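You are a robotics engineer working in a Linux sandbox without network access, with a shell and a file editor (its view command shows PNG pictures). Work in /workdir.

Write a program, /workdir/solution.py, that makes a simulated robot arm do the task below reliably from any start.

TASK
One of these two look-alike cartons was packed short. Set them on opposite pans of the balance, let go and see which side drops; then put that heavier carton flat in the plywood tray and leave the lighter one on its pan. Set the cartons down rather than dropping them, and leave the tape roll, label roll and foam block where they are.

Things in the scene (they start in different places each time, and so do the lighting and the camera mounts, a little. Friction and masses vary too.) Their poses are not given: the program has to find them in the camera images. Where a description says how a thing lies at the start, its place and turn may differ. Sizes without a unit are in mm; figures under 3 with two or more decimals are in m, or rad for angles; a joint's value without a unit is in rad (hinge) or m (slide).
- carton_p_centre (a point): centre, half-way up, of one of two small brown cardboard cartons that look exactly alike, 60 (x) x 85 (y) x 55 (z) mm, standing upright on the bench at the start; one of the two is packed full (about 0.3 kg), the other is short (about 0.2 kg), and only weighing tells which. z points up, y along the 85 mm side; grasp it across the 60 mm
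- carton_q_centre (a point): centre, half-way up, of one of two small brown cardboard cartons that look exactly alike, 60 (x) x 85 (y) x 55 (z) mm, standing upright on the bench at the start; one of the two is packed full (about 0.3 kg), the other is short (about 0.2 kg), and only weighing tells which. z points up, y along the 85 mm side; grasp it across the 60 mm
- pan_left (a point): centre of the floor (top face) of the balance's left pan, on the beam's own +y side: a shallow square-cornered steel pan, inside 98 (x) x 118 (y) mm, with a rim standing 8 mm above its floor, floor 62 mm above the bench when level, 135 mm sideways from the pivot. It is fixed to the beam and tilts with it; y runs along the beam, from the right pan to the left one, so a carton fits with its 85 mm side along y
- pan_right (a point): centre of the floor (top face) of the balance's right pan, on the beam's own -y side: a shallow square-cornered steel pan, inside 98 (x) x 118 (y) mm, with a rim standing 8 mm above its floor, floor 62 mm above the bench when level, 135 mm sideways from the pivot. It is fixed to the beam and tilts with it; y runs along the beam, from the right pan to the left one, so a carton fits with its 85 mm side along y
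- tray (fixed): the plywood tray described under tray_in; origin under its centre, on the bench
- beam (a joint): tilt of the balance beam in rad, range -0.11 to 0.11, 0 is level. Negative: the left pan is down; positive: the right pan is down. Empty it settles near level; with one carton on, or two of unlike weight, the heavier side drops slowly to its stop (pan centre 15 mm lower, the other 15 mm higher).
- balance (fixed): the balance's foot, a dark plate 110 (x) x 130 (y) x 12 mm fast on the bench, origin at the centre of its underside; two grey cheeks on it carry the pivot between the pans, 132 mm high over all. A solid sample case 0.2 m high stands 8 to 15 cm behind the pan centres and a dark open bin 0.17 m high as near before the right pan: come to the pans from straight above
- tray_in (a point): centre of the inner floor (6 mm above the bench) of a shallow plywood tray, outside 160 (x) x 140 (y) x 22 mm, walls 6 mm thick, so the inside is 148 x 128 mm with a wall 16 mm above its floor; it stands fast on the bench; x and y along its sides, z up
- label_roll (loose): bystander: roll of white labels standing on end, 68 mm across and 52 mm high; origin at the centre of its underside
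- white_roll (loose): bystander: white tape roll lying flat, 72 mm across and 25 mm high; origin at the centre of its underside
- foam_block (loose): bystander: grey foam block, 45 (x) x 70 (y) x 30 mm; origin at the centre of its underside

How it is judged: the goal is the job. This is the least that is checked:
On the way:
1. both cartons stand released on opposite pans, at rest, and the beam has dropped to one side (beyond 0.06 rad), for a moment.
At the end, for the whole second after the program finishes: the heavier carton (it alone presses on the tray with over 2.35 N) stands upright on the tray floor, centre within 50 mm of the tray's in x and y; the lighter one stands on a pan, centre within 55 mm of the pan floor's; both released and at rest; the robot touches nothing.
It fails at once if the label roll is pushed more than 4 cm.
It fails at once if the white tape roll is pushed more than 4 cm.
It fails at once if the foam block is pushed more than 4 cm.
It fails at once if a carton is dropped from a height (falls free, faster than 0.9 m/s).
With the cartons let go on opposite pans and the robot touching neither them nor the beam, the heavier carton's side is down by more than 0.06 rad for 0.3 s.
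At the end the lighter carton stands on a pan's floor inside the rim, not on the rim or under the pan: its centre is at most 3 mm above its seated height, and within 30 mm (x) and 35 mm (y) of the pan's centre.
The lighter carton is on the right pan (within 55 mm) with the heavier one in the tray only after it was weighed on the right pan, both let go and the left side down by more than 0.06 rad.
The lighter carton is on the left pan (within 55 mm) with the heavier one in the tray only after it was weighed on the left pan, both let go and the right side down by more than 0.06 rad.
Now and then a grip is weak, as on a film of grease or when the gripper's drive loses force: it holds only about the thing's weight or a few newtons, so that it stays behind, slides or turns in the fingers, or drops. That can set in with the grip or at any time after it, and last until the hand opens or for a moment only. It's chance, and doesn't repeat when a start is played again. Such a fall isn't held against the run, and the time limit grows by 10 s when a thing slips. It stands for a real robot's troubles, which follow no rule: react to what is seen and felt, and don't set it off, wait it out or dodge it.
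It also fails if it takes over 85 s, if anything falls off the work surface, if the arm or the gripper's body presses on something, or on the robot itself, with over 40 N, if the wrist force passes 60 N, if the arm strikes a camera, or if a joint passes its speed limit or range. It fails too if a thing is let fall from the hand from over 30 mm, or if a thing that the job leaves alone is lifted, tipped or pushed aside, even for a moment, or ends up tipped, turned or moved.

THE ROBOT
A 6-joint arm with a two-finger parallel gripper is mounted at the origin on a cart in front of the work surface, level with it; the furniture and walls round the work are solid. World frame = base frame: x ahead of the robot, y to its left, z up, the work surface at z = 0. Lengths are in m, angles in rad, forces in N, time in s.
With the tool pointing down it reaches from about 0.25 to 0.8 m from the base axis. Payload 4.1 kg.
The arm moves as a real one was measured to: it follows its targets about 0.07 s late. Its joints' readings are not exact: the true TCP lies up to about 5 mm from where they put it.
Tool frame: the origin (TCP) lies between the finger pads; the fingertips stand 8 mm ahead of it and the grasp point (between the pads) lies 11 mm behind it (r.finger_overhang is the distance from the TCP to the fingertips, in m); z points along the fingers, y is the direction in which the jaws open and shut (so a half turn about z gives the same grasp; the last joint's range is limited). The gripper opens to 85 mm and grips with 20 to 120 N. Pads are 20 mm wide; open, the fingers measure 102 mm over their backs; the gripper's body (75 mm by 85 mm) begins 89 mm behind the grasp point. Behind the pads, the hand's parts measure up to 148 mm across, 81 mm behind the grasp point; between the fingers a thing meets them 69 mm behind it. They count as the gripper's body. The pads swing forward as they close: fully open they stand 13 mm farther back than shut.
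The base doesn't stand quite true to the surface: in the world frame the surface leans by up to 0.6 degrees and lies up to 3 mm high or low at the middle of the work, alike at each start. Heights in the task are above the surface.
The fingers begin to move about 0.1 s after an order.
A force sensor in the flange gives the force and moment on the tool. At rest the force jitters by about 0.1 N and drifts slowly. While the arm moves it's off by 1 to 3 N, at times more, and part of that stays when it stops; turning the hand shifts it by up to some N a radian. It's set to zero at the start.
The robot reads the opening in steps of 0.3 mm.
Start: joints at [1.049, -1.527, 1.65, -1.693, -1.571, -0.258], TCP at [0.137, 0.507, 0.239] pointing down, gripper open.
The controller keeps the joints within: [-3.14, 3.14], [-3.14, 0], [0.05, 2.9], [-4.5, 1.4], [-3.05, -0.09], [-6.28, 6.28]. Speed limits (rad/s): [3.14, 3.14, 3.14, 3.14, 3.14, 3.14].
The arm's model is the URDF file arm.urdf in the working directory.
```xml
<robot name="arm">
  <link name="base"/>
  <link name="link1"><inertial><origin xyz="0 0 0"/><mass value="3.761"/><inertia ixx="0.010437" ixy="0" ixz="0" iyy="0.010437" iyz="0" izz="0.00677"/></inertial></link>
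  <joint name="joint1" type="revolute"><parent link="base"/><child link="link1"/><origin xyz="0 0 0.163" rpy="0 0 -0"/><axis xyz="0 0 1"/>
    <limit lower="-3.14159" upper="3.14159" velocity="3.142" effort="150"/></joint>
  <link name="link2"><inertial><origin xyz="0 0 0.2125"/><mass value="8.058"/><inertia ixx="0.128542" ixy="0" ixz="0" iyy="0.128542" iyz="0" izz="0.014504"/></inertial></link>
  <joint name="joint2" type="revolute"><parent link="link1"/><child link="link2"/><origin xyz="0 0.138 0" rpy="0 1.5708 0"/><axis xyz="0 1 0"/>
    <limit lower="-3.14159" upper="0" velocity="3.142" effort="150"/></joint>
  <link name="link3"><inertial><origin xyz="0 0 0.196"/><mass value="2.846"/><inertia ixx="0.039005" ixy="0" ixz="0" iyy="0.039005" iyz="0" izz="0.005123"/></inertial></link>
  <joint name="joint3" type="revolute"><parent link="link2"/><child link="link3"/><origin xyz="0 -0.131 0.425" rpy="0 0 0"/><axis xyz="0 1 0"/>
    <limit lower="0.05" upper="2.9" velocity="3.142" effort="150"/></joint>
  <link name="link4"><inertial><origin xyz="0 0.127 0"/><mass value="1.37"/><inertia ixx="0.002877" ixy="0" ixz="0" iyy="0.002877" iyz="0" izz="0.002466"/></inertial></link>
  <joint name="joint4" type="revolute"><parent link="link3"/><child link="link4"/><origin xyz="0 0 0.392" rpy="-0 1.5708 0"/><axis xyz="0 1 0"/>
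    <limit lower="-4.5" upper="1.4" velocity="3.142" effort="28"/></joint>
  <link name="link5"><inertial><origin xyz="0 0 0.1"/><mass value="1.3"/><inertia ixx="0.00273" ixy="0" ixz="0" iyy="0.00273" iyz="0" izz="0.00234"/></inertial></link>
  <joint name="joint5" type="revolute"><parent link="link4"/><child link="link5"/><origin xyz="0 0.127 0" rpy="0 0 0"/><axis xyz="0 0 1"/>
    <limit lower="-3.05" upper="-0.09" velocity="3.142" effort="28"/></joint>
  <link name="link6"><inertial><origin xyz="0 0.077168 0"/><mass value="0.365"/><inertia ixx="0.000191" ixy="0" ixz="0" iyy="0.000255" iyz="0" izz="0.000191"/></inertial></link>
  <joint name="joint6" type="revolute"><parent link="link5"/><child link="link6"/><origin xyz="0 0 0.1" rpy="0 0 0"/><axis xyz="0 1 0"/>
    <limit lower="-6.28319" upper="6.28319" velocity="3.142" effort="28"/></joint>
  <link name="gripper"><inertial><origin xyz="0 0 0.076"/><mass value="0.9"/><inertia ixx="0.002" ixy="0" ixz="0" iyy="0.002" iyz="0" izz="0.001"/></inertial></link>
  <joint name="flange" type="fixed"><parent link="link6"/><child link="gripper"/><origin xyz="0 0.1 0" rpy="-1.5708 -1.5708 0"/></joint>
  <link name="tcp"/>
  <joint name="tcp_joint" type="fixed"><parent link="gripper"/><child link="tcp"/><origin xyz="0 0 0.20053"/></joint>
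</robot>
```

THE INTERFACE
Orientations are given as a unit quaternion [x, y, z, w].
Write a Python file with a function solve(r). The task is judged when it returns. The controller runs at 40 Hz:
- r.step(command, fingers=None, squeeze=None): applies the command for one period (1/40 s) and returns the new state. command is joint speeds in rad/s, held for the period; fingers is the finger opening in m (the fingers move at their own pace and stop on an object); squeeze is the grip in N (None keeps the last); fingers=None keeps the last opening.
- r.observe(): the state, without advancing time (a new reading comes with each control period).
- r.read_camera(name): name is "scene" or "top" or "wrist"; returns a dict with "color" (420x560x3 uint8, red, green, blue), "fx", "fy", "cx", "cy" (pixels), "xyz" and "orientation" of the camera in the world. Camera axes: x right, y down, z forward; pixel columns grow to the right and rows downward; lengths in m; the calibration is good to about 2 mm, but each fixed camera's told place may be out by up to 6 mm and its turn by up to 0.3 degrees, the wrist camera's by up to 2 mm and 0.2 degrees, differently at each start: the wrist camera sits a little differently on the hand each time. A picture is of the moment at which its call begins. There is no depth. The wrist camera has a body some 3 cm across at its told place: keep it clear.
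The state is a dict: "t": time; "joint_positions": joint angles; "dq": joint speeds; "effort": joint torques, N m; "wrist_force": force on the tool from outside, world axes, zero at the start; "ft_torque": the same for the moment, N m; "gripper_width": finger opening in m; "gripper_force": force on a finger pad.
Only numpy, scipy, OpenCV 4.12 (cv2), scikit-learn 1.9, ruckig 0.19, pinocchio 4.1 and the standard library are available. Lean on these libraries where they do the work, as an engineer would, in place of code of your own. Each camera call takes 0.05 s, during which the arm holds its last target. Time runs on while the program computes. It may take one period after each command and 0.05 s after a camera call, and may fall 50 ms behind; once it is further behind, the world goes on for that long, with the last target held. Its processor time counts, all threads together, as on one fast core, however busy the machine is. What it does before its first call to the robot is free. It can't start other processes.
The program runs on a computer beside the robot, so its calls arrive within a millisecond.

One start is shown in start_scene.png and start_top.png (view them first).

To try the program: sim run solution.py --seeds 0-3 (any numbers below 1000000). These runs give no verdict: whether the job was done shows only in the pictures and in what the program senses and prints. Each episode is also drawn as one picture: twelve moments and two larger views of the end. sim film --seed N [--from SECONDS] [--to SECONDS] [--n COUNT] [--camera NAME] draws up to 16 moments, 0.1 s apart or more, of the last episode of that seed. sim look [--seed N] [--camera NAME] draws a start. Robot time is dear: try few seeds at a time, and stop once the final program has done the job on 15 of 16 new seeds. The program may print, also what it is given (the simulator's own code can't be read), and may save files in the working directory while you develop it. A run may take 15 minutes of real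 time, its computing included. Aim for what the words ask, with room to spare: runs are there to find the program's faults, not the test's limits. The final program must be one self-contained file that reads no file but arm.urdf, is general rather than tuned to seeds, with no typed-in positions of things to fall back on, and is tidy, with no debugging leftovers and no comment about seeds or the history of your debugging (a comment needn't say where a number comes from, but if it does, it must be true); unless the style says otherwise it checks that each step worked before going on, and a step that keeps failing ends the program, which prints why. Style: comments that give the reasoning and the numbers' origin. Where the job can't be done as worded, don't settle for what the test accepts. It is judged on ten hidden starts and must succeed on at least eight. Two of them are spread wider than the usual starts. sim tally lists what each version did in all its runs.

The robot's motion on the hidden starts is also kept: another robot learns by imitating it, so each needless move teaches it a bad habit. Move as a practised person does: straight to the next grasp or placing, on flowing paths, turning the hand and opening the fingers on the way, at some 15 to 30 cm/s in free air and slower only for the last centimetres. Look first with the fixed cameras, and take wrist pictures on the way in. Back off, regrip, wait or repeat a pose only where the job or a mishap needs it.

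```bash
cd /workdir; ls -la; sim --help; nproc
```

View /workdir/start_scene.png

View /workdir/start_top.png

```text
total 692
drwxr-xr-x  3 agent agent   4096 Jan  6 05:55 .
drwxr-xr-x 23 root  root    4096 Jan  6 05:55 ..
-rw-r--r--  1 agent agent   2854 Jan  1  1970 arm.urdf
drwxr-xr-x  2 agent agent   4096 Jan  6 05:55 pics
-rw-r--r--  1 agent agent 442911 Jan  1  1970 start_scene.png
-rw-r--r--  1 agent agent 241702 Jan  1  1970 start_top.png
usage: sim [-h] {run,look,film,tally} ...

positional arguments:
  {run,look,film,tally}

options:
  -h, --help            show this help message and exit
4
```

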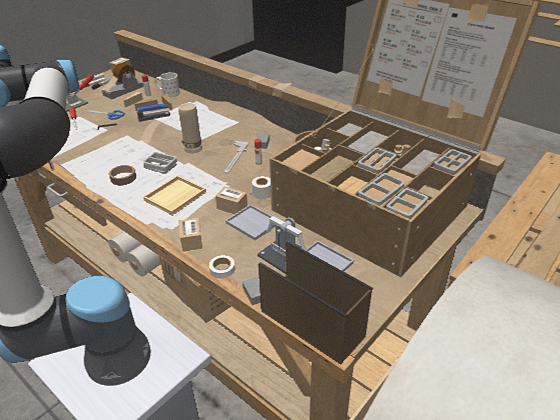

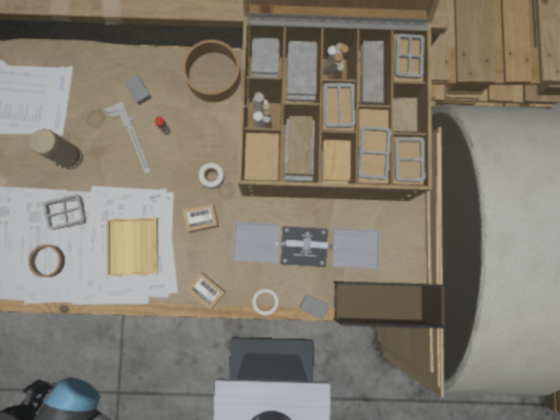

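```bash
cd /workdir; for c in run look film tally; do sim $c --help; done; ls pics; python3 -c "import matplotlib, PIL"; which python3; python3 --version; sim look --seed 1; sim look --seed 1 --camera wrist
```

```text
usage: sim run [-h] [--seeds SEEDS] [--film] program

positional arguments:
  program

options:
  -h, --help     show this help message and exit
  --seeds SEEDS
  --film
usage: sim look [-h] [--seed SEED] [--camera CAMERA]

options:
  -h, --help       show this help message and exit
  --seed SEED
  --camera CAMERA
usage: sim film [-h] [--seed SEED] [--from START] [--to STOP] [--n N]
                [--camera CAMERA]

options:
  -h, --help       show this help message and exit
  --seed SEED
  --from START
  --to STOP
  --n N
  --camera CAMERA
usage: sim tally [-h] [program]

positional arguments:
  program

options:
  -h, --help  show this help message and exit
/bin/python3
Python 3.13.15
picture: /workdir/pics/look_1.png
picture: /workdir/pics/look_2.png
Traceback (most recent call last):
  File "<string>", line 1, in <module>
    import matplotlib, PIL
ModuleNotFoundError: No module named 'matplotlib'
```

```bash
cd /workdir; mkdir -p data; cat > cap.py <<'E'
import pickle, time, numpy as np
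def solve(r):
    d={n:r.read_camera(n) for n in ("scene","top","wrist")}
    d['s']=r.observe()
    import os
    k=len(os.listdir('data'))
    pickle.dump(d,open('data/c_%d.pkl'%time.time_ns(),'wb'))
    for n in ("scene","top","wrist"):
        print(n,{k:np.round(v,4) for k,v in d[n].items() if k!='color'})
    print(d['s'], [a for a in dir(r) if a[0]!='_'])
E
sim run cap.py --seeds 0-3; ls data pics
```

View /workdir/pics/look_1.png

View /workdir/pics/look_2.png

```text
seed 0: ran (1.45 s)
  peaks (forces smoothed over 0.04 s; joint_speed as a share of its limit): {'wrist_N': 0.02, 'joint_speed': 0.0}
  printed:
    scene {'fx': np.float64(495.8601), 'fy': np.float64(495.8601), 'cx': np.float64(277.9353), 'cy': np.float64(213.4221), 'xyz': array([-0.2838, -0.7875,  0.9876]), 'orientation': array([ 0.816 , -0.3758,  0.1716, -0.4043])}
    top {'fx': np.float64(493.9971), 'fy': np.float64(493.9971), 'cx': np.float64(275.7938), 'cy': np.float64(219.8496), 'xyz': array([0.4367, 0.0213, 1.397 ]), 'orientation': array([ 0.7068, -0.7048,  0.0438, -0.0418])}
    wrist {'fx': np.float64(464.4969), 'fy': np.float64(464.4969), 'cx': np.float64(284.0008), 'cy': np.float64(205.8595), 'xyz': array([0.1799, 0.5733, 0.4204]), 'orientation': array([ 0.983 , -0.1307, -0.017 ,  0.1275])}
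    {'t': 0.15, 'joint_positions': array([ 1.048908, -1.527096,  1.649604, -1.6932  , -1.5708  , -0.258096]), 'dq': array([-0.00047985, -0.00042729, -0.00027064, -0.00015826, -0.0002821 ,
            0.00023127]), 'effort': array([ 9.41524399e-02, -2.48521667e+01, -2.29614855e+01, -2.49603731e+00,
            2.33150761e-02,  1.81370215e-02]), 'wrist_force': array([-0.01649589,  0.09028144, -0.07670076]), 'ft_torque': array([-0.00037853,  0.00463988, -0.0049269 ]), 'gripper_force': 0.0, 'gripper_width': 0.08553999999999999} ['MotionError', 'finger_overhang', 'observe', 'read_camera', 'step']
seed 1: ran (1.45 s)
  peaks (forces smoothed over 0.04 s; joint_speed as a share of its limit): {'wrist_N': 0.02, 'joint_speed': 0.0}
  printed:
    scene {'fx': np.float64(495.8601), 'fy': np.float64(495.8601), 'cx': np.float64(277.9353), 'cy': np.float64(213.4221), 'xyz': array([-0.2677, -0.7691,  0.9903]), 'orientation': array([ 0.8192, -0.3657,  0.1799, -0.4035])}
    top {'fx': np.float64(493.9971), 'fy': np.float64(493.9971), 'cx': np.float64(275.7938), 'cy': np.float64(219.8496), 'xyz': array([0.4365, 0.0106, 1.3925]), 'orientation': array([-0.6995,  0.7129, -0.0365,  0.0318])}
    wrist {'fx': np.float64(464.4969), 'fy': np.float64(464.4969), 'cx': np.float64(284.0008), 'cy': np.float64(205.8595), 'xyz': array([0.1799, 0.5733, 0.4204]), 'orientation': array([ 0.983 , -0.1307, -0.017 ,  0.1275])}
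    {'t': 0.15, 'joint_positions': array([ 1.048896, -1.527108,  1.649604, -1.6932  , -1.5708  , -0.258096]), 'dq': array([-0.0002661 , -0.0002167 ,  0.00025002, -0.00089324, -0.00024801,
            0.00029544]), 'effort': array([ 1.13898160e-01, -2.48232243e+01, -2.29328235e+01, -2.48848285e+00,
            1.67607612e-02, -1.85955017e-02]), 'wrist_force': array([ 0.07286338, -0.0078459 , -0.00836871]), 'ft_torque': array([-0.00134974, -0.00320235,  0.0072089 ]), 'gripper_force': 0.0, 'gripper_width': 0.08553999999999999} ['MotionError', 'finger_overhang', 'observe', 'read_camera', 'step']
seed 2: ran (1.45 s)
  peaks (forces smoothed over 0.04 s; joint_speed as a share of its limit): {'wrist_N': 0.02, 'joint_speed': 0.0}
  printed:
    scene {'fx': np.float64(495.8601), 'fy': np.float64(495.8601), 'cx': np.float64(277.9353), 'cy': np.float64(213.4221), 'xyz': array([-0.2885, -0.7877,  0.9962]), 'orientation': array([ 0.822 , -0.3633,  0.1799, -0.3999])}
    top {'fx': np.float64(493.9971), 'fy': np.float64(493.9971), 'cx': np.float64(275.7938), 'cy': np.float64(219.8496), 'xyz': array([0.4227, 0.0031, 1.4213]), 'orientation': array([-0.6954,  0.7162, -0.0403,  0.0428])}
    wrist {'fx': np.float64(464.4969), 'fy': np.float64(464.4969), 'cx': np.float64(284.0008), 'cy': np.float64(205.8595), 'xyz': array([0.1799, 0.5733, 0.4204]), 'orientation': array([ 0.983 , -0.1307, -0.017 ,  0.1275])}
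    {'t': 0.15, 'joint_positions': array([ 1.048908, -1.527108,  1.649604, -1.6932  , -1.5708  , -0.258096]), 'dq': array([ 0.00095081, -0.00016798, -0.00059297,  0.00023837,  0.00020171,
            0.00052768]), 'effort': array([ 6.63276414e-02, -2.48266616e+01, -2.29898387e+01, -2.49497827e+00,
            1.84504431e-02,  5.45539164e-05]), 'wrist_force': array([-0.06674681,  0.02142239,  0.01934845]), 'ft_torque': array([-0.00217613, -0.00814509,  0.00421393]), 'gripper_force': 0.0, 'gripper_width': 0.08553999999999999} ['MotionError', 'finger_overhang', 'observe', 'read_camera', 'step']
seed 3: ran (1.45 s)
  peaks (forces smoothed over 0.04 s; joint_speed as a share of its limit): {'wrist_N': 0.02, 'joint_speed': 0.0}
  printed:
    scene {'fx': np.float64(495.8601), 'fy': np.float64(495.8601), 'cx': np.float64(277.9353), 'cy': np.float64(213.4221), 'xyz': array([-0.279 , -0.7761,  1.0005]), 'orientation': array([ 0.8278, -0.3472,  0.1831, -0.4007])}
    top {'fx': np.float64(493.9971), 'fy': np.float64(493.9971), 'cx': np.float64(275.7938), 'cy': np.float64(219.8496), 'xyz': array([0.438 , 0.0027, 1.4163]), 'orientation': array([-0.7017,  0.7106, -0.036 ,  0.0376])}
    wrist {'fx': np.float64(464.4969), 'fy': np.float64(464.4969), 'cx': np.float64(284.0008), 'cy': np.float64(205.8595), 'xyz': array([0.1799, 0.5733, 0.4204]), 'orientation': array([ 0.983 , -0.1307, -0.017 ,  0.1275])}
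    {'t': 0.15, 'joint_positions': array([ 1.048908, -1.527096,  1.649604, -1.6932  , -1.5708  , -0.258108]), 'dq': array([-0.00029734, -0.00051705, -0.000209  , -0.00034153,  0.00015015,
            0.00055306]), 'effort': array([ 1.20484947e-01, -2.48147785e+01, -2.29292641e+01, -2.49427285e+00,
            2.46658611e-03,  2.28672230e-03]), 'wrist_force': array([ 0.02024223, -0.05055659, -0.11687223]), 'ft_torque': array([-0.00091509,  0.00019421, -0.00658859]), 'gripper_force': 0.0, 'gripper_width': 0.08553999999999999} ['MotionError', 'finger_overhang', 'observe', 'read_camera', 'step']
4 run
data:
c_1799215028425495932.pkl
c_1799215031823988849.pkl
c_1799215031968039386.pkl
c_1799215032001902946.pkl

pics:
look_1.png
look_2.png
```

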